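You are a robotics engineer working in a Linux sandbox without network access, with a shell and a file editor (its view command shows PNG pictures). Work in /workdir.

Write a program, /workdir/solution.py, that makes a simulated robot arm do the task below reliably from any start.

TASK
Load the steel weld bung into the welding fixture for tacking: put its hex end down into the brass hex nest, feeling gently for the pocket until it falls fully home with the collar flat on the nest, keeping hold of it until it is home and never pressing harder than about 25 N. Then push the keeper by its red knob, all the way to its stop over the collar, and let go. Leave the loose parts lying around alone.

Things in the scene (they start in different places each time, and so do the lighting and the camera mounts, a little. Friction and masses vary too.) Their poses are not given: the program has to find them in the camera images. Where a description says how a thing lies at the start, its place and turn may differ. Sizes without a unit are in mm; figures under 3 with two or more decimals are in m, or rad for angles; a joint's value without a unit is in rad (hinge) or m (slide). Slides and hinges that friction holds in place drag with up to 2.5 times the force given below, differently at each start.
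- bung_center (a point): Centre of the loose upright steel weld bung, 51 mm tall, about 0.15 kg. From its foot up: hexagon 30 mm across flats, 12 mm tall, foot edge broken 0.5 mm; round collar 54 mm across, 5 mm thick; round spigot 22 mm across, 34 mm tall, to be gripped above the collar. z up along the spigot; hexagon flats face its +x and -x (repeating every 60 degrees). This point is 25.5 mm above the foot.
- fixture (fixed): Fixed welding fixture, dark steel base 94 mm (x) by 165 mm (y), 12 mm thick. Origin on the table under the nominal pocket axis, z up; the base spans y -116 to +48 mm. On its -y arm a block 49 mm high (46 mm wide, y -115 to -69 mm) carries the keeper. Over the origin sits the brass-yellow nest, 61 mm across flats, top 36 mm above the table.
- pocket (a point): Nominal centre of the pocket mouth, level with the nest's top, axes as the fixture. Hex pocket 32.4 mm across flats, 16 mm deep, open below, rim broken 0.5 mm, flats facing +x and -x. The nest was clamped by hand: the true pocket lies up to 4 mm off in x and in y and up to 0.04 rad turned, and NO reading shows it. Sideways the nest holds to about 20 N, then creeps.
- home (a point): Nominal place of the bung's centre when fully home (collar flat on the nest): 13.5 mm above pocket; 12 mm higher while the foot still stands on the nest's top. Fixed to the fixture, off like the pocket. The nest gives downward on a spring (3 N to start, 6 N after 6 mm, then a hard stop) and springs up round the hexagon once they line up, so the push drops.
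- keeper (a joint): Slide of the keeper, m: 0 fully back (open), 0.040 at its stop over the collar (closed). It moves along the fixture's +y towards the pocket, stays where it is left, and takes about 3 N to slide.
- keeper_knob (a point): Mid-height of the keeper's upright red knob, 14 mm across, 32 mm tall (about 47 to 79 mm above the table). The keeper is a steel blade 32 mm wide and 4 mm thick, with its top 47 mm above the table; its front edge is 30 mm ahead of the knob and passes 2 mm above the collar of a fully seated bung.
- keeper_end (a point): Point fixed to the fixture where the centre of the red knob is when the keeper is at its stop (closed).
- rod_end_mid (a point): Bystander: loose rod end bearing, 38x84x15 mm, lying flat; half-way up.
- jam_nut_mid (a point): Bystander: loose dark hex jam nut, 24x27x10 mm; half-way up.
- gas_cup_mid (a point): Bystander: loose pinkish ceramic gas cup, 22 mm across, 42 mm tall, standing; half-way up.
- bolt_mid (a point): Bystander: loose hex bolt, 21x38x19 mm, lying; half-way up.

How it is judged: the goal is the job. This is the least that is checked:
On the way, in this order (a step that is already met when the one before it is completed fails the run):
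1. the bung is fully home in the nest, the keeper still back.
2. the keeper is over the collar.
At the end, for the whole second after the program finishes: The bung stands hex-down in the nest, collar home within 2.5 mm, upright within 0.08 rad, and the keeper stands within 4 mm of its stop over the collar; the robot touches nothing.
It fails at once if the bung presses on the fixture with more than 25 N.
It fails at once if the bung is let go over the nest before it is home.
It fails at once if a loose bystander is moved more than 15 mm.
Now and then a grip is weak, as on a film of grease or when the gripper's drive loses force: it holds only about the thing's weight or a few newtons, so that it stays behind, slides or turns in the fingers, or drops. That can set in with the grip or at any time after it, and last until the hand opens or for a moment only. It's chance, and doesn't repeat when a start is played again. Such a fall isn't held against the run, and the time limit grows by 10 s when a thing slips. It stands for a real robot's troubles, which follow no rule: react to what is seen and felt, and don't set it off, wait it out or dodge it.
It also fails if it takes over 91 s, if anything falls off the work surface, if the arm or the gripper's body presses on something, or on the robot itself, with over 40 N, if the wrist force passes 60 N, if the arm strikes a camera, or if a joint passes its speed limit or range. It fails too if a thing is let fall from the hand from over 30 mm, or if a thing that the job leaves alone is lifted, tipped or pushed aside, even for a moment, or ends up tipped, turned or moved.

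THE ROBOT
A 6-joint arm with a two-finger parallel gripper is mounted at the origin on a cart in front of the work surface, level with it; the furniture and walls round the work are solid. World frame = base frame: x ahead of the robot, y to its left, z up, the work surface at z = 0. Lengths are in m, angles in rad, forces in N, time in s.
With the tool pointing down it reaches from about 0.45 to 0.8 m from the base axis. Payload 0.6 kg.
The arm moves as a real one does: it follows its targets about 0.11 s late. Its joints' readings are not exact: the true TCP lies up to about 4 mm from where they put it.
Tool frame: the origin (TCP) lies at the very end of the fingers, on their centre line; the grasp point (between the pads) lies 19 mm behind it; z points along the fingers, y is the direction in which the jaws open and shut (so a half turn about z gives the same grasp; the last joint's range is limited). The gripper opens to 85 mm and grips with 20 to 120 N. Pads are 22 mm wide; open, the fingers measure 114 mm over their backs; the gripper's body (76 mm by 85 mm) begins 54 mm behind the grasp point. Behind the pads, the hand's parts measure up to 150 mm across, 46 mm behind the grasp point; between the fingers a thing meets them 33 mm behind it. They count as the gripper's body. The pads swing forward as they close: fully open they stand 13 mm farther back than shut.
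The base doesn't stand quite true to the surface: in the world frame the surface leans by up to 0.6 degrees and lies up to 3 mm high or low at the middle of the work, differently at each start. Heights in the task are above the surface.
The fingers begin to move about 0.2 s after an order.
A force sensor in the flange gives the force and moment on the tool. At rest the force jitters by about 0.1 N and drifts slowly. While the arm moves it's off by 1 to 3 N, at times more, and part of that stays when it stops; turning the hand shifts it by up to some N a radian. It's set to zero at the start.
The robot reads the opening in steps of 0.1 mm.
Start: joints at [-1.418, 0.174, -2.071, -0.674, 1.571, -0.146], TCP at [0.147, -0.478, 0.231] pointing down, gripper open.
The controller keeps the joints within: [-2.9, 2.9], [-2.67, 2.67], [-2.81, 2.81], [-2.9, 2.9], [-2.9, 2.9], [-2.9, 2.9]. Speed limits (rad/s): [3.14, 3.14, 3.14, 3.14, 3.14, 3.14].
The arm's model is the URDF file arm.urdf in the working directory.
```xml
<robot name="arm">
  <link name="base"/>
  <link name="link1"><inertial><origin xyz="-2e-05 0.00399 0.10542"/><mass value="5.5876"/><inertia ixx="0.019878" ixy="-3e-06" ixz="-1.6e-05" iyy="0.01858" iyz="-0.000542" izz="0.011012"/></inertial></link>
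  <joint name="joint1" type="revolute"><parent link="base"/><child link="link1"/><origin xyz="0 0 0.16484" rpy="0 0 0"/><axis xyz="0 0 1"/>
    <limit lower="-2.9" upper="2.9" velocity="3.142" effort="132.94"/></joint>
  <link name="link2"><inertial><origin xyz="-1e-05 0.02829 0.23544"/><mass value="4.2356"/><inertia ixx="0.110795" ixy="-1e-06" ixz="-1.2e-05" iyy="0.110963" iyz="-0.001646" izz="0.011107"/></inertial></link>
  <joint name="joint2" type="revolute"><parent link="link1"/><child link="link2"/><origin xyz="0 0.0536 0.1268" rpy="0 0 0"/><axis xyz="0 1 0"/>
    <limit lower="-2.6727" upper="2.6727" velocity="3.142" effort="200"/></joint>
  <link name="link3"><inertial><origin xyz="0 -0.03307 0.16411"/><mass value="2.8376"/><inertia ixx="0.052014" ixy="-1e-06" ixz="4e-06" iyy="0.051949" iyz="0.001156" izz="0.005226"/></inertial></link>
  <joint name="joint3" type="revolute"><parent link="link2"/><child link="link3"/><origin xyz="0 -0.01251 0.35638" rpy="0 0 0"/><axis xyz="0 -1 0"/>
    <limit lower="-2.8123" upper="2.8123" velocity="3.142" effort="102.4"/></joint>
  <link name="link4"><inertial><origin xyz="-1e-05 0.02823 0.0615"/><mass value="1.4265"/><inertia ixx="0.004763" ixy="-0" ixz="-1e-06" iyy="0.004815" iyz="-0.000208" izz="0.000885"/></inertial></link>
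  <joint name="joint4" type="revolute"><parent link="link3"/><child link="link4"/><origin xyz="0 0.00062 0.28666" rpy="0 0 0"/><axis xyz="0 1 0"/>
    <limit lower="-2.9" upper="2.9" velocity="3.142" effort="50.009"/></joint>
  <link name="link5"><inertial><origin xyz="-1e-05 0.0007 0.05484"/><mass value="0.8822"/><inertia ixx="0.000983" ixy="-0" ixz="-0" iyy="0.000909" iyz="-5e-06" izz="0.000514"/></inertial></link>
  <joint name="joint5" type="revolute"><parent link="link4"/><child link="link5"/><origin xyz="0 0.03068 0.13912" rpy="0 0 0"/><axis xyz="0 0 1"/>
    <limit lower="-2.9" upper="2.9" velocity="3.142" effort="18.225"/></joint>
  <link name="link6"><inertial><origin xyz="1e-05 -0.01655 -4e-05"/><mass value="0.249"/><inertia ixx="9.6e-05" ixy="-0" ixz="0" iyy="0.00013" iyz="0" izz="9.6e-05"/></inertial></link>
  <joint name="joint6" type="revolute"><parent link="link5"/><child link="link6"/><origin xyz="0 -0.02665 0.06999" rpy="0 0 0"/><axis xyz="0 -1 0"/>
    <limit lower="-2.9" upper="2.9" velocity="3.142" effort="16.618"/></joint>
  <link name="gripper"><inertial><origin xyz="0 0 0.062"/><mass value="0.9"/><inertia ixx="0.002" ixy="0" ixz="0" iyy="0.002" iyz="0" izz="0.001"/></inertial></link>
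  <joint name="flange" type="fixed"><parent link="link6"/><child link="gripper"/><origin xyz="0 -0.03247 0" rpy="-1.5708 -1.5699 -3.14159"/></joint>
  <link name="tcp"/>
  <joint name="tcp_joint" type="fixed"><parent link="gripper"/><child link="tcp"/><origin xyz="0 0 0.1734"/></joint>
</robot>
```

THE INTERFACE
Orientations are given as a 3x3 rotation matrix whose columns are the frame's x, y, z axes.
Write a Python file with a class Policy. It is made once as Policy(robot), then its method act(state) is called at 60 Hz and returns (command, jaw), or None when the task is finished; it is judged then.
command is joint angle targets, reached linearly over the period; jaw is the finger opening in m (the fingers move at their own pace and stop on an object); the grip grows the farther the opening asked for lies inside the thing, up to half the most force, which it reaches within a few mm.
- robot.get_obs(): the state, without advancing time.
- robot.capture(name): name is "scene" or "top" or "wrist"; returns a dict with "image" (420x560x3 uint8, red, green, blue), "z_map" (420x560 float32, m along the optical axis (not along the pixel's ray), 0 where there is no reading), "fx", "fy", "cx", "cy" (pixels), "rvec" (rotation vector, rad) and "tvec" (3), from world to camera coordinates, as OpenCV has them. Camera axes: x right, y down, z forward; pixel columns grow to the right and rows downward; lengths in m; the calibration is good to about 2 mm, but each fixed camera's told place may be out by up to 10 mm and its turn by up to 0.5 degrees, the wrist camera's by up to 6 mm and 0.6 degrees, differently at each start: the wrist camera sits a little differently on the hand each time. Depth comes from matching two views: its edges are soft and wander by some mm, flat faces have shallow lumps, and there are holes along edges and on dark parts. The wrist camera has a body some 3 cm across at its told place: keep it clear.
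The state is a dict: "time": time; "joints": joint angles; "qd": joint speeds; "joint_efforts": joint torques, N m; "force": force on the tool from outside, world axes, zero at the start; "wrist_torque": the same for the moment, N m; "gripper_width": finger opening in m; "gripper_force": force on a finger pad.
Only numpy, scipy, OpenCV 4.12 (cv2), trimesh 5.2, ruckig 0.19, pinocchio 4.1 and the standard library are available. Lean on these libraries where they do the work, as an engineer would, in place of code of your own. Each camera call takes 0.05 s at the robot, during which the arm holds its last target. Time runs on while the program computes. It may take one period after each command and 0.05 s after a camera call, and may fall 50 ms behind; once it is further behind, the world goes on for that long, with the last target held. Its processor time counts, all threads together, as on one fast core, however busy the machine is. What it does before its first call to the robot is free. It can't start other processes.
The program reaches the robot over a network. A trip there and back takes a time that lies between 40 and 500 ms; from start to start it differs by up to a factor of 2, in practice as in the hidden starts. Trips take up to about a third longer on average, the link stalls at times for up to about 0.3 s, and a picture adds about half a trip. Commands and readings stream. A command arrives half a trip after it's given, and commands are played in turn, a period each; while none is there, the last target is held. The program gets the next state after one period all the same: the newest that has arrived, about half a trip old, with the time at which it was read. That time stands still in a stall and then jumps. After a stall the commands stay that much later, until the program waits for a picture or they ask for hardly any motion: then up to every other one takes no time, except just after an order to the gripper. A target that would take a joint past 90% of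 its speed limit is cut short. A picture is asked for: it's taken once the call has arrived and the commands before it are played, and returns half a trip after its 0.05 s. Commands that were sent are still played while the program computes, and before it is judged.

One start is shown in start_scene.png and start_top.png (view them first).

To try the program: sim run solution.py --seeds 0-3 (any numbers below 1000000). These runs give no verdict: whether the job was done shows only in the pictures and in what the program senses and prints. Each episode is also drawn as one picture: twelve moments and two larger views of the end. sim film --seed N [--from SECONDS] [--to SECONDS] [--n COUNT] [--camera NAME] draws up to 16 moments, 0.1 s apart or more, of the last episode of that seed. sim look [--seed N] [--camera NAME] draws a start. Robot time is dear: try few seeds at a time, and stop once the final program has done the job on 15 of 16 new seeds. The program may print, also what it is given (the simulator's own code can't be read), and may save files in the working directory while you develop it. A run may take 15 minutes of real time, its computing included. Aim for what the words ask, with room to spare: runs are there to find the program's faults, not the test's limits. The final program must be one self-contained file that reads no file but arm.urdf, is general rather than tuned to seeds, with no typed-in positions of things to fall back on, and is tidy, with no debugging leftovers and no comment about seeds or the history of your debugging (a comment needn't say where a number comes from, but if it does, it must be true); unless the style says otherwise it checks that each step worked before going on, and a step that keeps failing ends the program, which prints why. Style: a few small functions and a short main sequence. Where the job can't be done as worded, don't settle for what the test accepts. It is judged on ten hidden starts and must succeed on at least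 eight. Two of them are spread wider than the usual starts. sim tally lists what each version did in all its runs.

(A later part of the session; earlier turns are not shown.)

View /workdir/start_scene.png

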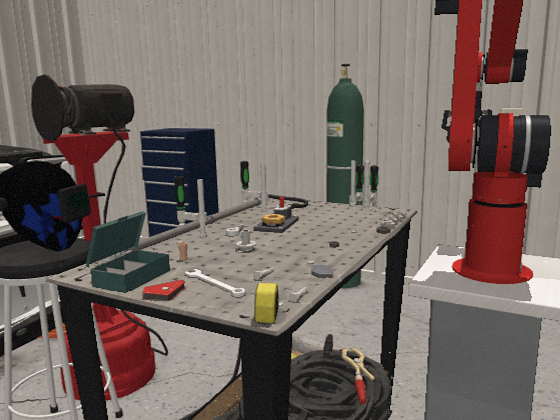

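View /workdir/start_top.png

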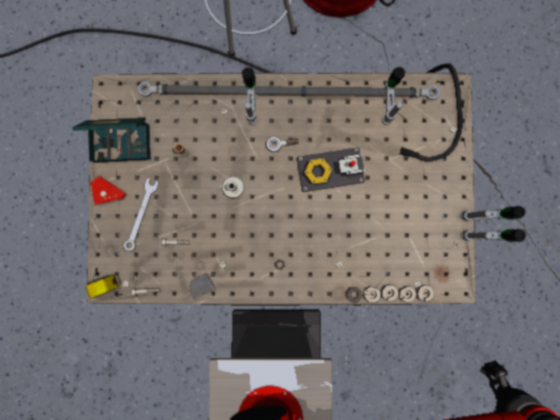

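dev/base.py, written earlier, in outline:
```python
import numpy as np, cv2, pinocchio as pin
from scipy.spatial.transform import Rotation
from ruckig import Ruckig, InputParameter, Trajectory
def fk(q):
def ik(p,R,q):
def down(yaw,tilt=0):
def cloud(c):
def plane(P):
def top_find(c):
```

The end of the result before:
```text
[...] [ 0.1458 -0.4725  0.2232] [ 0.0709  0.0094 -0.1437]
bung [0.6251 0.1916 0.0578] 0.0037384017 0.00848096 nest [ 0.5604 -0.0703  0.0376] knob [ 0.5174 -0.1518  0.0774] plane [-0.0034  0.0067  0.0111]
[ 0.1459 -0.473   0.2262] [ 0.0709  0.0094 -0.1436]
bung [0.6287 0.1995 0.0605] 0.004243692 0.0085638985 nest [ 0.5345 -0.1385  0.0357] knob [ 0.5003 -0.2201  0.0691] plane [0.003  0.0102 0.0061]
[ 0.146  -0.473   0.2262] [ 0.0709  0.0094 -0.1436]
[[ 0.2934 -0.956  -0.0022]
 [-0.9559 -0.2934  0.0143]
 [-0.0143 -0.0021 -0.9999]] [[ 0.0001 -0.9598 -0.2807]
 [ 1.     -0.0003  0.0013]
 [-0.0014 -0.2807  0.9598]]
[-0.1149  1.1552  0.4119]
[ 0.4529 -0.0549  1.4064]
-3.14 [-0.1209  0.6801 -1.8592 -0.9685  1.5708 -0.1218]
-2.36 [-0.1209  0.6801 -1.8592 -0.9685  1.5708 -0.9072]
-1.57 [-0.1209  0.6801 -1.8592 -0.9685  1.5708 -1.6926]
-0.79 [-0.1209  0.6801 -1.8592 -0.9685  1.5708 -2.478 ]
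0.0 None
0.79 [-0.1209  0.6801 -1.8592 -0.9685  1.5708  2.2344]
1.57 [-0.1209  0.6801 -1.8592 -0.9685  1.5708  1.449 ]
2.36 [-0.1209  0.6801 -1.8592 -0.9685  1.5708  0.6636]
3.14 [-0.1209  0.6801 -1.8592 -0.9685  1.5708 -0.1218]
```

```bash
cd /workdir; cat >> dev/base.py <<'E'
def down(az,tilt=0):
    return Rotation.from_euler('ZYX',[az,tilt,np.pi]).as_matrix()
def profile(d,v,a,j):
    n=len(d); i=InputParameter(n); i.current_position=[0]*n; i.target_position=list(d); i.max_velocity=list(np.broadcast_to(v,n)); i.max_acceleration=list(np.broadcast_to(a,n)); i.max_jerk=list(np.broadcast_to(j,n))
    t=Trajectory(n); Ruckig(n).calculate(i,t)
    return [np.array(t.at_time(min(k*DT,t.duration))[0]) for k in range(1,int(t.duration/DT)+2)]
E
cat > dev/ex1.py <<'E'
import sys; sys.path.insert(0,'dev')
from base import *
import pickle,time
np.set_printoptions(precision=4,suppress=True)
class Policy:
    def __init__(s,robot):
        s.r=robot; s.s=robot.get_obs(); s.q=s.s['joints'].copy(); s.jaw=.085; s.g=s.main(); s.log=[]; s.caps={}
    def act(s,st):
        s.s=st; s.log.append((s.q.copy(),st))
        try: next(s.g)
        except StopIteration:
            pickle.dump((s.caps,s.log),open('dev/ex1_%d.pkl'%int(time.time()*1000),'wb')); return None
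        return s.q,s.jaw
    def mj(s,q):
        q0=s.q.copy()
        for d in profile(q-q0,[1.3,1,1,1.3,1.5,2],[2.5,2,2,3,4,5],20): s.q=q0+d; yield
    def go(s,p,R): yield from s.mj(ik(np.array(p),R,s.q))
    def cap(s,n):
        for _ in range(25): yield
        s.caps[n]=s.r.capture('wrist'); s.caps[n]['q']=s.q.copy(); s.caps[n]['obs']=s.r.get_obs(); print(n,s.s['time'],s.caps[n]['obs']['time'])
    def main(s):
        s.caps['top']=s.r.capture('top'); b,n,k=top_find(s.caps['top']); b[2]=n[2]=0
        q=s.q.copy(); q[0]=-.3; q=ik(b+[0,0,.2],down(np.pi/2),q); yield from s.mj(q)
        yield from s.go(b+[0,0,.09],down(np.pi/2)); yield from s.cap('b1')
        yield from s.go(b+[0,0,.09],down(-np.pi/2)); yield from s.cap('b2')
        yield from s.go(b+[0,-.07,.13],down(-np.pi/2,.5))
        yield from s.go(b+[0,-.07,.09],down(-np.pi/2,.95)); yield from s.cap('t1')
        yield from s.go(b+[0,-.05,.07],down(-np.pi/2,1.05)); yield from s.cap('t2')
        yield from s.go(b+[0,-.07,.13],down(-np.pi/2,.5))
        yield from s.go(n+[0,0,.12],down(0)); yield from s.cap('n1')
        yield from s.go(n+[-.03,0,.12],down(0)); yield from s.cap('n2')
E
python -c "
import sys; sys.path.insert(0,'dev')
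from base import *
print(down(0,.5))
q=np.array([0,.68,-1.86,-.97,1.57,-1.7])
for b in ([.45,0],[.5,.2],[.68,.2]):
  q1=ik(np.r_[b,.07]+[0,-.05,0],down(-np.pi/2,1.05),q); print(q1)
  if q1 is not None: fk(q1); print([DATA.oMi[i].translation.round(3) for i in range(3,7)])
"
sim run dev/ex1.py --seeds 1-2
```

```text
[[ 8.77582562e-01  5.87126951e-17 -4.79425539e-01]
 [-6.16297582e-33 -1.00000000e+00 -1.22464680e-16]
 [-4.79425539e-01  1.07472868e-16 -8.77582562e-01]]
None
None
None
seed 1: stopped at 3.71 s: the program stopped with an error, or used up its computing time (3.71 s)
  peaks (forces smoothed over 0.04 s; joint_speed as a share of its limit): {'wrist_N': 1.76, 'joint_speed': 0.42}
  printed:
    Traceback (most recent call last):
      File "/workdir/dev/ex1.py", line 10, in act
        try: next(s.g)
             ~~~~^^^^^
      File "/workdir/dev/ex1.py", line 25, in main
        yield from s.go(b+[0,0,.09],down(-np.pi/2)); yield from s.cap('b2')
        ^^^^^^^^^^^^^^^^^^^^^^^^^^^^^^^^^^^^^^^^^^^
      File "/workdir/dev/ex1.py", line 17, in go
        def go(s,p,R): yield from s.mj(ik(np.array(p),R,s.q))
                       ^^^^^^^^^^^^^^^^^^^^^^^^^^^^^^^^^^^^^^
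      File "/workdir/dev/ex1.py", line 16, in mj
        for d in profile(q-q0,[1.3,1,1,1.3,1.5,2],[2.5,2,2,3,4,5],20): s.q=q0+d; yield
                         ~^~~
    TypeError: unsupported operand type(s) for -: 'NoneType' and 'float'
    bung [0.5558 0.1614 0.0564] 0.003737362 0.008406212 nest [ 0.4312 -0.0693  0.0352] knob [ 0.4655 -0.1421  0.0623] plane [-0.0128  0.0062  0.0116]
    b1 3.3333 3.6333
seed 2: stopped at 3.78 s: the program stopped with an error, or used up its computing time (3.78 s)
  peaks (forces smoothed over 0.04 s; joint_speed as a share of its limit): {'wrist_N': 1.99, 'joint_speed': 0.42}
  printed:
    Traceback (most recent call last):
      File "/workdir/dev/ex1.py", line 10, in act
        try: next(s.g)
             ~~~~^^^^^
      File "/workdir/dev/ex1.py", line 25, in main
        yield from s.go(b+[0,0,.09],down(-np.pi/2)); yield from s.cap('b2')
        ^^^^^^^^^^^^^^^^^^^^^^^^^^^^^^^^^^^^^^^^^^^
      File "/workdir/dev/ex1.py", line 17, in go
        def go(s,p,R): yield from s.mj(ik(np.array(p),R,s.q))
                       ^^^^^^^^^^^^^^^^^^^^^^^^^^^^^^^^^^^^^^
      File "/workdir/dev/ex1.py", line 16, in mj
        for d in profile(q-q0,[1.3,1,1,1.3,1.5,2],[2.5,2,2,3,4,5],20): s.q=q0+d; yield
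                         ~^~~
    TypeError: unsupported operand type(s) for -: 'NoneType' and 'float'
    bung [0.6287 0.1995 0.0605] 0.004243692 0.0085638985 nest [ 0.5345 -0.1385  0.0357] knob [ 0.5003 -0.2201  0.0691] plane [0.003  0.0102 0.0061]
    b1 3.3667 3.6917
seed 1 drawn, picture: /workdir/pics/film_6_1.png
seed 2 drawn, picture: /workdir/pics/film_6_2.png
2 run
```

```bash
cd /workdir; cat >> dev/base.py <<'E'
def solve(p,R):
    b=np.arctan2(p[1],p[0]); az=np.arctan2(R[1,0],R[0,0])
    return ik(p,R,[b,.68,-1.86,-.97,np.pi/2,(b-az+np.pi)%(2*np.pi)-np.pi])
E
python -c "
import sys; sys.path.insert(0,'dev')
from base import *
np.set_printoptions(precision=3,suppress=True)
for b in ([.45,0],[.5,.2],[.68,.2]):
 for az in (-2.6,-2.1,-1.57,-1,-.5,0,.5,1,1.57,2.1,2.6):
  q1=solve(np.r_[b,.07]+.05*np.array([np.cos(az),np.sin(az),0]),down(az,1.05)); print(b,az,q1,end=' ')
  if q1 is not None: fk(q1); print([DATA.oMi[i].translation.round(3) for i in (4,5,6)],end='')
  print()
for r in (.36,.38,.4,.42,.45,.8,.83): print(r,[solve(np.array([r,0,z]),down(0)) for z in (.03,.12)])
"
sed -i 's/s.mj(ik(np.array(p),R,s.q))/s.mj(solve(np.array(p),R))/' dev/ex1.py
```

```text
[0.45, 0] -2.6 None 
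[0.45, 0] -2.1 [-0.779  0.761 -2.575 -1.357  2.569  1.096] [array([ 0.165, -0.104,  0.269]), array([ 0.277, -0.172,  0.213]), array([ 0.335, -0.197,  0.172])]
[0.45, 0] -1.57 [-0.651  0.635 -1.933 -0.185  2.332  0.577] [array([ 0.317, -0.189,  0.338]), array([ 0.412, -0.223,  0.237]), array([ 0.45 , -0.229,  0.172])]
[0.45, 0] -1 [-0.463  0.855 -1.333  0.365  2.03   0.287] [array([ 0.468, -0.187,  0.36 ]), array([ 0.551, -0.194,  0.244]), array([ 0.574, -0.192,  0.172])]
[0.45, 0] -0.5 [-0.284  1.034 -0.922  0.654  1.757  0.108] [array([ 0.561, -0.12 ,  0.366]), array([ 0.637, -0.111,  0.246]), array([ 0.651, -0.11 ,  0.172])]
[0.45, 0] 0 [-0.103  1.11  -0.756  0.753  1.481 -0.052] [array([ 0.595, -0.02 ,  0.367]), array([0.667, 0.004, 0.246]), array([ 0.679, -0.   ,  0.172])]
[0.45, 0] 0.5 [ 0.072  1.021 -0.964  0.594  1.202 -0.224] [array([0.562, 0.082, 0.363]), array([0.634, 0.118, 0.245]), array([0.651, 0.11 , 0.172])]
[0.45, 0] 1 [ 0.23   0.841 -1.41   0.217  0.923 -0.45 ] [array([0.466, 0.152, 0.349]), array([0.543, 0.202, 0.24 ]), array([0.574, 0.192, 0.172])]
[0.45, 0] 1.57 [ 0.369  0.7   -2.07  -0.637  0.629 -0.91 ] [array([0.296, 0.159, 0.297]), array([0.395, 0.23 , 0.223]), array([0.45 , 0.229, 0.172])]
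[0.45, 0] 2.1 [ 0.405  1.34  -2.432 -2.413  0.534 -1.817] [array([0.147, 0.108, 0.142]), array([0.26 , 0.19 , 0.171]), array([0.335, 0.197, 0.172])]
[0.45, 0] 2.6 None 
[0.5, 0.2] -2.6 None 
[0.5, 0.2] -2.1 [-0.241  1.494 -2.31  -2.694  2.553  2.107] [array([ 0.184, -0.002,  0.093]), array([ 0.312, -0.002,  0.155]), array([0.385, 0.003, 0.172])]
[0.5, 0.2] -1.57 [-0.247  0.765 -2.171 -0.961  2.57   1.099] [array([ 0.306, -0.034,  0.268]), array([ 0.438, -0.036,  0.213]), array([ 0.5  , -0.029,  0.172])]
[0.5, 0.2] -1 [-0.133  0.864 -1.391  0.162  2.294  0.53 ] [array([ 0.494, -0.024,  0.342]), array([ 0.59 , -0.006,  0.238]), array([0.624, 0.008, 0.172])]
[0.5, 0.2] -0.5 [ 0.01   1.173 -0.641  0.746  2.008  0.27 ] [array([0.606, 0.048, 0.36 ]), array([0.682, 0.079, 0.244]), array([0.701, 0.09 , 0.172])]
[0.5, 0.2] 0 None 
[0.5, 0.2] 0.5 None 
[0.5, 0.2] 1 [ 0.479  1.427 -0.082  1.048  1.124 -0.279] [array([0.548, 0.331, 0.36 ]), array([0.602, 0.394, 0.244]), array([0.624, 0.392, 0.172])]
[0.5, 0.2] 1.57 [ 0.627  0.947 -1.235  0.186  0.792 -0.602] [array([0.4  , 0.341, 0.335]), array([0.461, 0.423, 0.236]), array([0.5  , 0.429, 0.172])]
[0.5, 0.2] 2.1 [ 0.712  0.865 -1.978 -0.966  0.549 -1.216] [array([0.242, 0.264, 0.249]), array([0.322, 0.374, 0.207]), array([0.385, 0.397, 0.172])]
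[0.5, 0.2] 2.6 [ 0.692  1.41  -2.101 -2.464  0.612 -2.185] [array([0.164, 0.191, 0.081]), array([0.238, 0.291, 0.151]), array([0.304, 0.318, 0.172])]
[0.68, 0.2] -2.6 None 
[0.68, 0.2] -2.1 [-0.162  1.376 -1.691 -2.054  2.514  2.227] [array([ 0.373, -0.019,  0.075]), array([ 0.494, -0.008,  0.149]), array([0.565, 0.003, 0.172])]
[0.68, 0.2] -1.57 [-0.182  1.025 -1.463 -0.61   2.592  1.214] [array([ 0.479, -0.046,  0.249]), array([ 0.615, -0.04 ,  0.207]), array([ 0.68 , -0.029,  0.172])]
[0.68, 0.2] -1 None 
[0.68, 0.2] -0.5 None 
[0.68, 0.2] 0 None 
[0.68, 0.2] 0.5 None 
[0.68, 0.2] 1 None 
[0.68, 0.2] 1.57 None 
[0.68, 0.2] 2.1 [ 0.542  1.163 -1.417 -0.987  0.521 -1.546] [array([0.39 , 0.283, 0.19 ]), array([0.493, 0.381, 0.187]), array([0.565, 0.397, 0.172])]
[0.68, 0.2] 2.6 [ 0.49   1.47  -1.481 -2.11   0.731 -2.449] [array([0.341, 0.229, 0.046]), array([0.418, 0.305, 0.139]), array([0.484, 0.318, 0.172])]
0.36 [array([-0.202,  0.888, -2.736, -2.053,  1.571, -0.203]), array([-0.202,  0.27 , -2.702, -1.401,  1.571, -0.203])]
0.38 [array([-0.192,  0.834, -2.664, -1.927,  1.571, -0.193]), array([-0.192,  0.294, -2.634, -1.358,  1.571, -0.193])]
0.4 [array([-0.182,  0.799, -2.593, -1.821,  1.571, -0.183]), array([-0.182,  0.32 , -2.567, -1.316,  1.571, -0.183])]
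0.42 [array([-0.173,  0.778, -2.523, -1.73 ,  1.571, -0.174]), array([-0.173,  0.347, -2.499, -1.276,  1.571, -0.174])]
0.45 [array([-0.162,  0.764, -2.418, -1.611,  1.571, -0.162]), array([-0.162,  0.39 , -2.397, -1.216,  1.571, -0.162])]
0.8 [array([-0.091,  1.25 , -0.836, -0.516,  1.571, -0.092]), array([-0.091,  1.106, -0.817, -0.352,  1.571, -0.092])]
0.83 [array([-0.087,  1.37 , -0.559, -0.358,  1.571, -0.088]), array([-0.087,  1.236, -0.532, -0.197,  1.571, -0.088])]
```

```bash
cd /workdir; sim run dev/ex1.py --seeds 1-2; cat > dev/v2.py <<'E'
import sys; sys.path.insert(0,'dev')
from base import *
import glob,pickle
for j,f in enumerate(sorted(glob.glob('dev/ex1_*.pkl'))):
    c,log=pickle.load(open(f,'rb'))
    ims=[c[n]['image'][...,::-1] for n in ('b1','b2','t1','t2','n1','n2')]
    hs=[]
    for n in ('b1','t2','n1'):
        h=cv2.applyColorMap(np.clip((cloud(c[n])[...,2]+.02)/.1*255,0,255).astype('u1'),cv2.COLORMAP_JET); h[c[n]['z_map']==0]=0; hs.append(h)
    cv2.imwrite(f'pics/e{j}.png',np.vstack([np.hstack(ims[:3]),np.hstack(ims[3:]),np.hstack(hs)]))
E
python dev/v2.py
```

View /workdir/pics/e0.png

View /workdir/pics/e1.png

```text
seed 1: ran (16.15 s)
  peaks (forces smoothed over 0.04 s; joint_speed as a share of its limit): {'wrist_N': 1.76, 'joint_speed': 0.64}
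  printed:
    bung [0.5558 0.1614 0.0564] 0.003737362 0.008406212 nest [ 0.4312 -0.0693  0.0352] knob [ 0.4655 -0.1421  0.0623] plane [-0.0128  0.0062  0.0116]
    b1 3.3333 3.6333
    b2 6.2833 6.5917
    t1 8.7917 9.1333
    t2 10.0833 10.35
    n1 13.2 13.5083
    n2 14.4833 14.775
seed 2: ran (16.44 s)
  peaks (forces smoothed over 0.04 s; joint_speed as a share of its limit): {'wrist_N': 1.99, 'joint_speed': 0.64}
  printed:
    bung [0.6287 0.1995 0.0605] 0.004243692 0.0085638985 nest [ 0.5345 -0.1385  0.0357] knob [ 0.5003 -0.2201  0.0691] plane [0.003  0.0102 0.0061]
    b1 3.3667 3.6917
    b2 6.35 6.625
    t1 8.8667 9.1917
    t2 10.1583 10.4667
    n1 13.4333 13.725
    n2 14.725 15.0667
seed 1 drawn, picture: /workdir/pics/film_8_1.png
seed 2 drawn, picture: /workdir/pics/film_8_2.png
2 run
```

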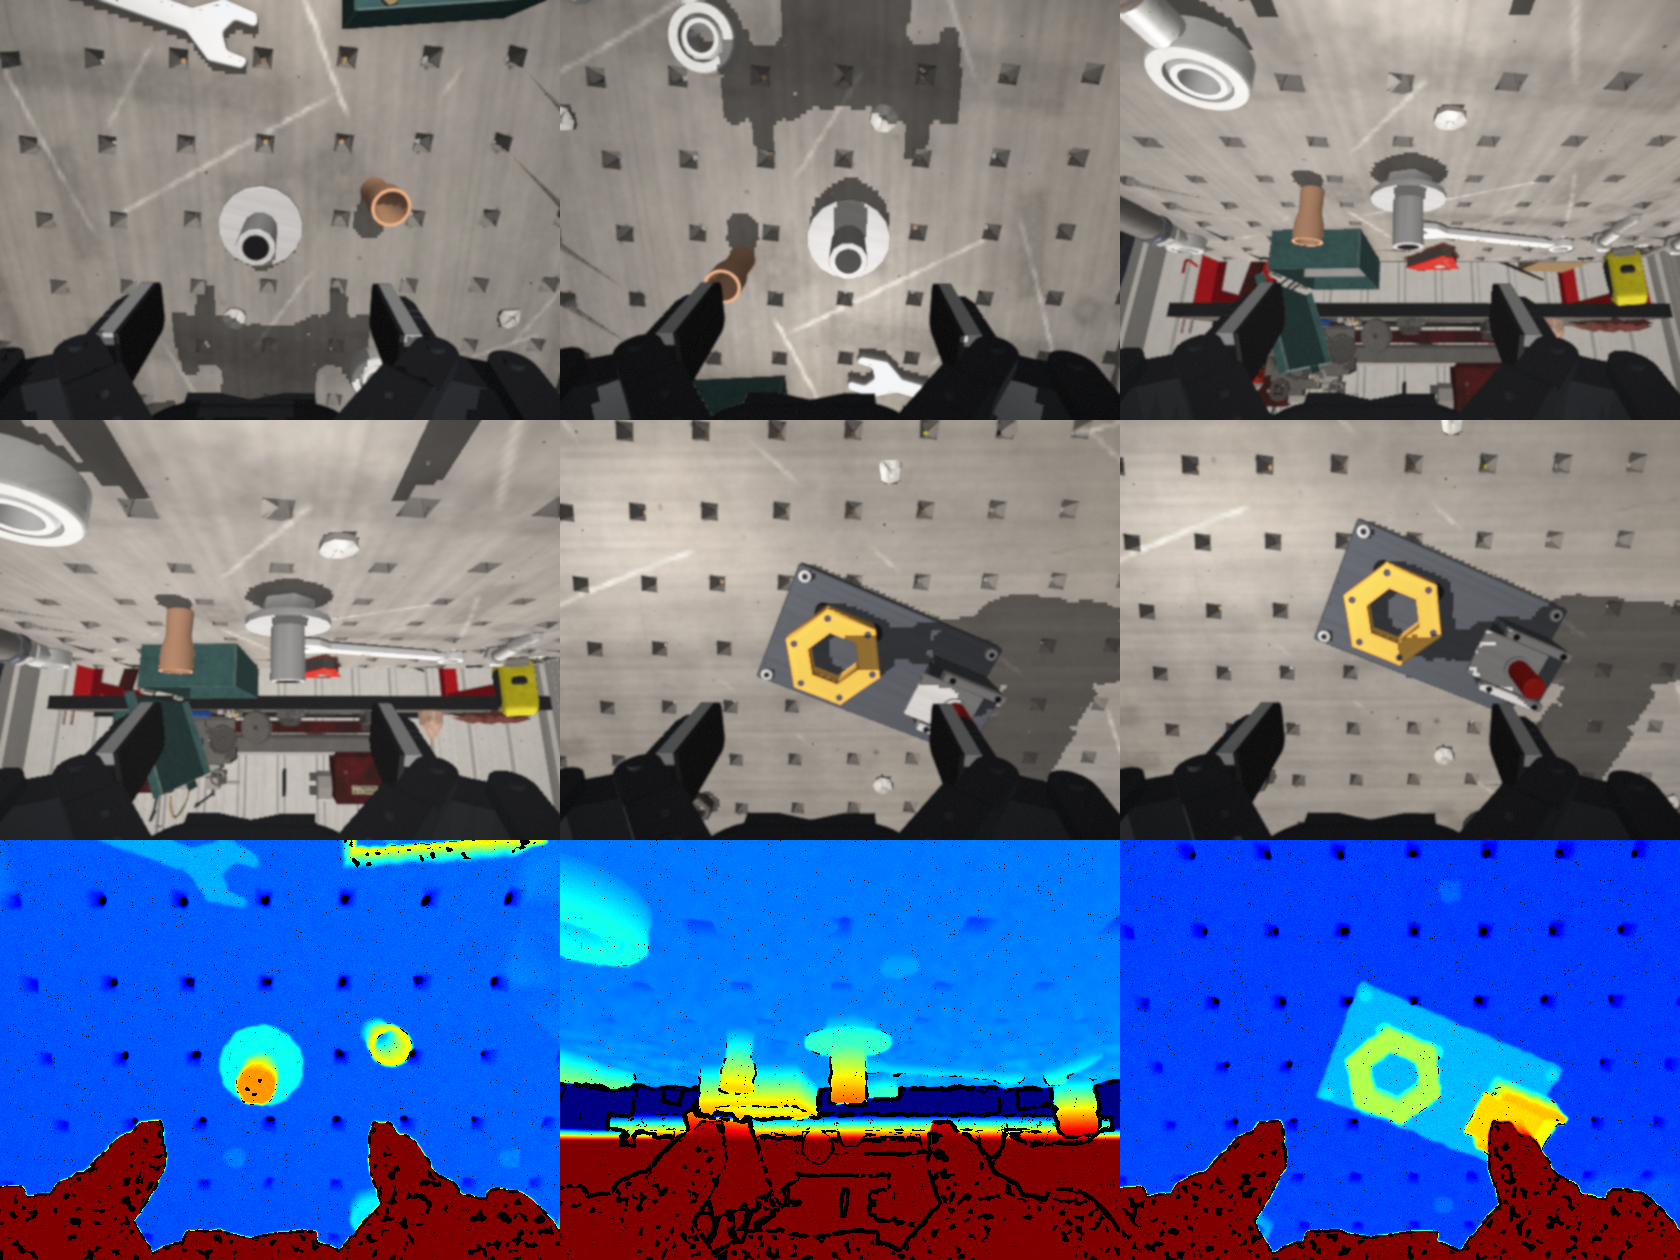

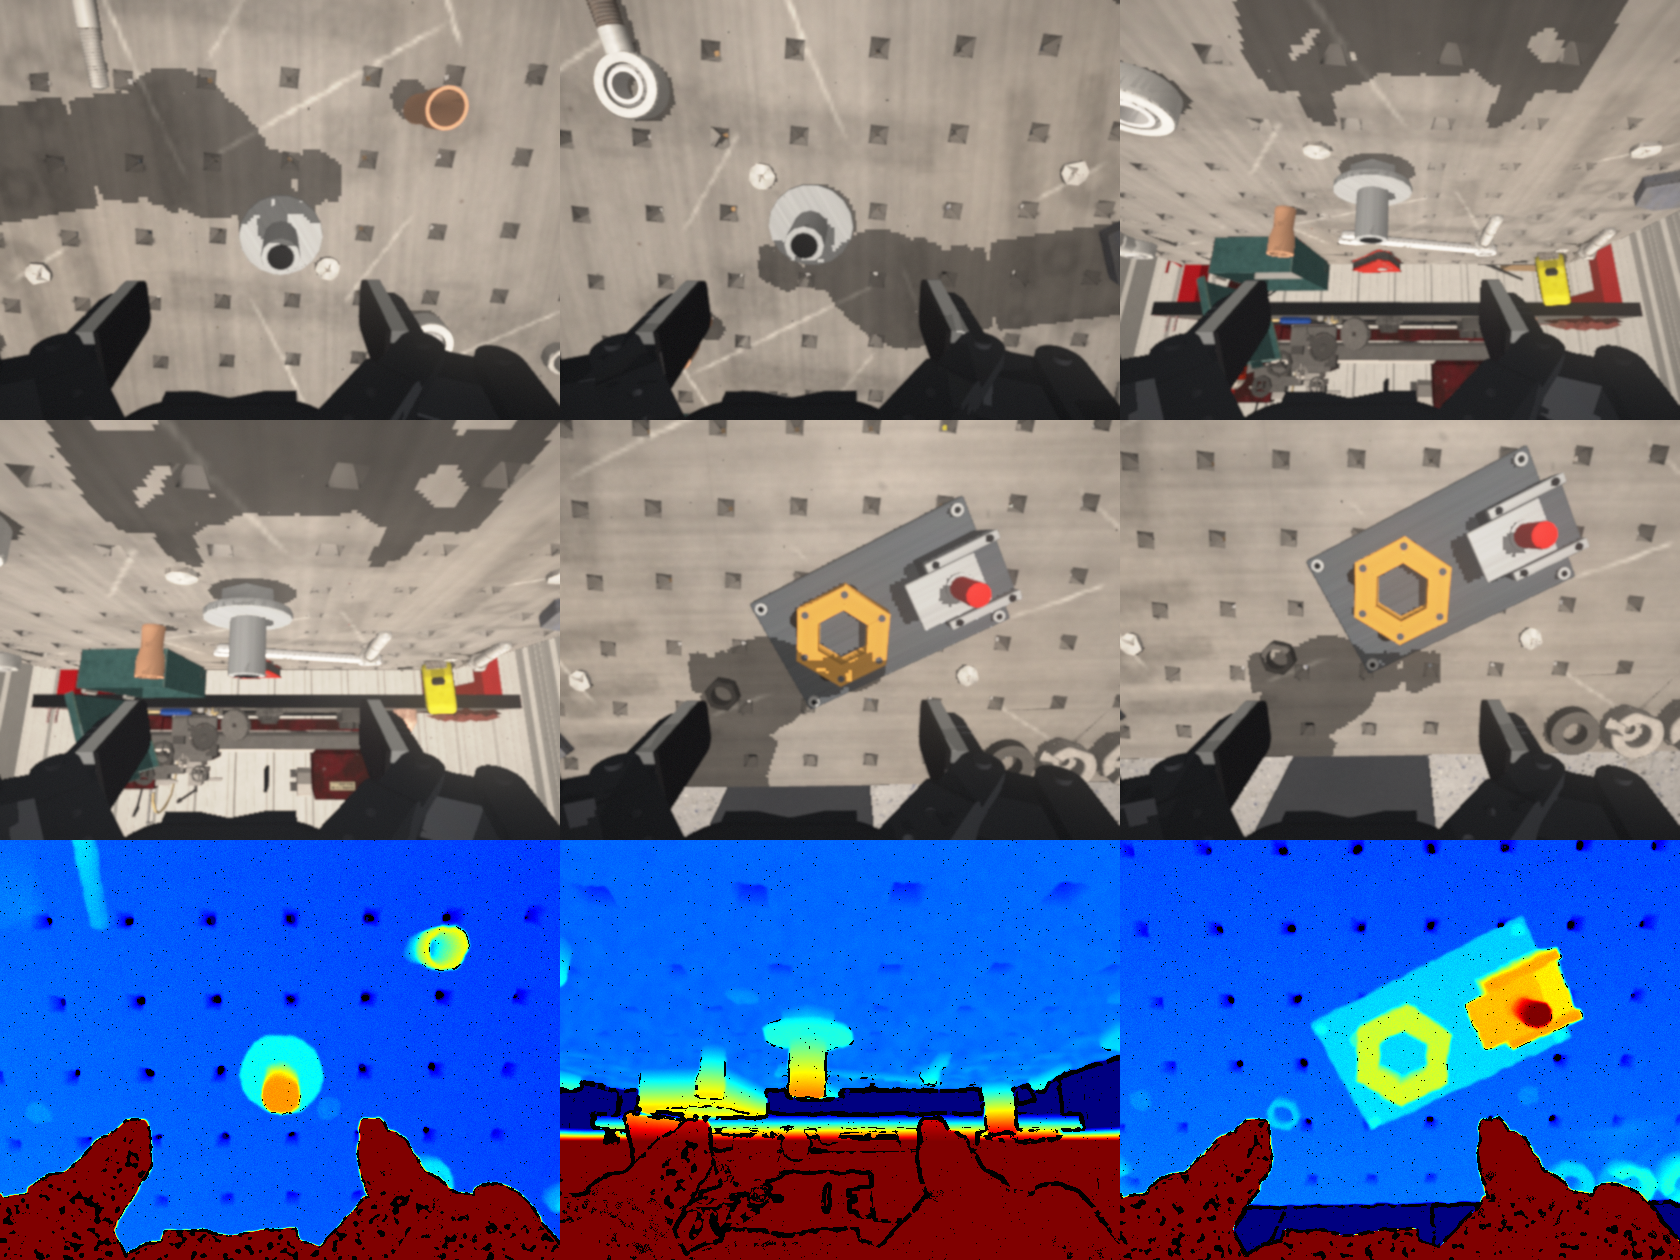

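```bash
cd /workdir; cat > dev/v3.py <<'E'
import sys; sys.path.insert(0,'dev')
from base import *
import glob,pickle
np.set_printoptions(precision=2,suppress=True,linewidth=150)
rows=[]
for j,f in enumerate(sorted(glob.glob('dev/ex1_*.pkl'))):
    c,log=pickle.load(open(f,'rb'))
    r=[]
    for n,(u,v) in zip(('t1','t2'),[((288,195),(288,195)),((252,185),(248,190))][j]):
        im=c[n]['image'][v-45:v+45,u-60:u+60,::-1][::-1,::-1]
        r.append(cv2.resize(np.clip((im.astype(float)-50)*1.8,0,255).astype('u1'),None,fx=6,fy=6,interpolation=cv2.INTER_CUBIC))
    rows.append(np.hstack(r))
    for n in ('b1','b2','t1','t2','n1','n2'):
        o=c[n]['obs']; P=cloud(c[n])[c[n]['z_map']>0]; P=P[np.linalg.norm(P-fk(o['joints'])[0],axis=1)<.25]
        w=c[n];Rc=cv2.Rodrigues(w['rvec'])[0]; p,R=fk(o['joints'])
        print(n,'dq mrad',(o['joints']-c[n]['q'])*1e3,'dp',(fk(o['joints'])[0]-fk(c[n]['q'])[0])*1e3,'F',o['force'],o['wrist_torque'],'plane',plane(P)*1e3, (plane(P)@np.r_[p[:2],1]*1e3).round(1), R.T@(-Rc.T@w['tvec']-p)*1e3)
    t=np.array([s['time'] for q,s in log]); print(np.unique(np.diff(t).round(3),return_counts=True))
cv2.imwrite('pics/z.png',np.vstack(rows))
for q,s in log[-50::3]: print(s['time'],(fk(s['joints'])[0]-fk(q)[0])*1e3,s['force'],s['wrist_torque']*1e3)
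E
python dev/v3.py
```

View /workdir/pics/z.png

```text
b1 dq mrad [-0.25 -0.05  0.57 -0.3   0.02 -0.03] dp [ 0.38 -0.09  0.32] F [-1.67  1.2   0.39] [ 0.   -0.02  0.  ] plane [ 5.85  5.95 -3.35] 1.5 [  70.65    9.53 -143.51]
b2 dq mrad [ 0.02  0.03  0.02 -0.22  0.03 -0.06] dp [0.05 0.03 0.04] F [ 0.19 -0.91  0.07] [ 0.03 -0.01  0.01] plane [-6.23  9.83  3.44] 1.5 [  70.89    9.4  -143.63]
t1 dq mrad [ 0.49 -0.03  0.78 -0.12  0.02 -0.  ] dp [0.3  0.23 0.29] F [ 0.04 -0.49 -0.75] [-0.62 -0.02  0.  ] plane [-2.17  9.38  4.88] 4.7 [  71.18    9.58 -143.64]
t2 dq mrad [ 0.06  0.25  0.55 -0.46  0.01 -0.01] dp [ 0.25 -0.01  0.09] F [-0.49 -0.61 -1.13] [-0.67 -0.01  0.01] plane [-1.45 10.07  4.57] 5.2 [  70.94    9.49 -143.5 ]
n1 dq mrad [-0.22 -0.47  0.09  0.09  0.17  0.02] dp [ 0.08 -0.12  0.27] F [-0.23  1.29 -0.33] [-0.01 -0.   -0.01] plane [-2.81  2.24  0.6 ] -1.2 [  70.93    9.43 -143.71]
n2 dq mrad [ 0.12 -0.24  0.09 -0.04 -0.04 -0.01] dp [0.1  0.02 0.16] F [-0.21  1.57  0.04] [-0.    0.02 -0.01] plane [-2.85  2.03  0.45] -1.3 [  70.92    9.44 -143.68]
(array([0.  , 0.01, 0.02, 0.03, 0.03, 0.04, 0.05, 0.06, 0.12, 0.15, 0.28, 0.3 , 0.31, 0.33, 0.34, 0.36]), array([ 43,  94, 544,  56,  15,   5,   8,   3,   1,   1,   1,   1,   1,   1,   1,   1]))
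b1 dq mrad [-0.42  0.08  0.28 -0.17  0.09  0.  ] dp [ 0.22 -0.19  0.09] F [-2.78  6.14 -0.26] [0.04 0.02 0.08] plane [-12.49  -4.99   8.9 ] 1.1 [  70.72    9.59 -143.67]
b2 dq mrad [-0.02 -0.02  0.01 -0.19  0.08 -0.03] dp [0.05 0.02 0.05] F [-0.84 -0.15 -0.3 ] [ 0.02  0.   -0.  ] plane [-10.18   4.74   6.14] 1.3 [  70.87    9.41 -143.62]
t1 dq mrad [ 0.49 -0.08  0.32 -0.15 -0.16 -0.01] dp [0.13 0.2  0.12] F [-1.02 -0.89 -3.74] [-0.63 -0.    0.01] plane [-3.05  5.1   4.22] 3.0 [  70.92    9.47 -143.57]
t2 dq mrad [-0.1   0.31  0.75 -0.12  0.14 -0.03] dp [ 0.33 -0.13  0.07] F [-0.89 -1.27 -3.81] [-0.66 -0.01  0.01] plane [-2.6   5.7   3.86] 3.1 [  70.98    9.57 -143.47]
n1 dq mrad [-0.02 -0.89  0.22  0.06  0.17  0.01] dp [ 0.25 -0.05  0.44] F [1.16 4.31 0.31] [ 0.03 -0.01  0.07] plane [-16.1    1.38   9.13] 2.1 [  70.94    9.42 -143.72]
n2 dq mrad [-0.05 -0.06  0.13  0.   -0.09 -0.01] dp [ 0.06 -0.06  0.06] F [ 1.17  4.11 -0.58] [0.05 0.   0.07] plane [-16.17   1.13   8.9 ] 2.3 [  70.93    9.42 -143.68]
(array([0.  , 0.01, 0.02, 0.03, 0.03, 0.04, 0.05, 0.06, 0.22, 0.28, 0.31, 0.32, 0.36]), array([ 32, 101, 533,  56,  22,  11,   5,   2,   1,   1,   1,   2,   1]))
13.6583 [ 3.18  1.66 -2.11] [ 1.28  4.21 -0.09] [32.99  5.97 72.84]
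13.7167 [ 7.53  1.34 -1.65] [ 0.87  3.97 -0.27] [39.71 -4.65 61.63]
13.7583 [13.39  0.48 -0.28] [ 1.19  4.21 -0.04] [41.63 -7.08 78.14]
13.8167 [19.49 -0.63  1.29] [ 1.71  4.43 -0.36] [52.93 -6.01 77.91]
13.8667 [24.25 -1.87  2.44] [ 2.06  4.48 -0.84] [ 49.71 -30.4   62.47]
13.925 [26.02 -2.65  3.23] [ 1.82  4.22 -0.39] [ 39.57 -31.91  53.01]
13.95 [26.23 -2.18  2.47] [1.77 4.05 0.23] [ 32.88 -43.66  73.33]
14.0167 [20.87 -1.15  1.26] [ 2.02  3.37 -0.09] [ 29.92 -41.98  47.84]
14.075 [13.79  0.07 -0.61] [ 1.48  4.18 -0.11] [48.98  5.82 68.19]
14.1167 [ 8.85  0.9  -1.79] [ 1.31  3.92 -0.64] [41.67 25.67 73.71]
14.175 [ 3.52  1.47 -2.42] [ 1.12  4.36 -0.1 ] [61.82 37.28 72.21]
14.2167 [ 1.36  1.33 -1.95] [ 0.84  4.07 -0.65] [61.29 44.54 78.47]
14.2667 [ 0.5   0.64 -0.79] [ 0.82  3.8  -0.04] [34.12 25.13 72.79]
14.3 [ 0.45  0.21 -0.16] [ 0.96  3.82 -0.03] [34.4  -1.67 73.87]
14.3667 [ 0.46 -0.14  0.28] [ 0.91  3.96 -0.31] [33.49  1.62 66.59]
14.425 [ 0.31 -0.13  0.19] [ 1.26  3.95 -0.55] [32.27 -1.19 60.36]
14.4667 [ 0.27 -0.13  0.17] [ 0.86  4.17 -0.57] [44.33 10.63 69.31]
```

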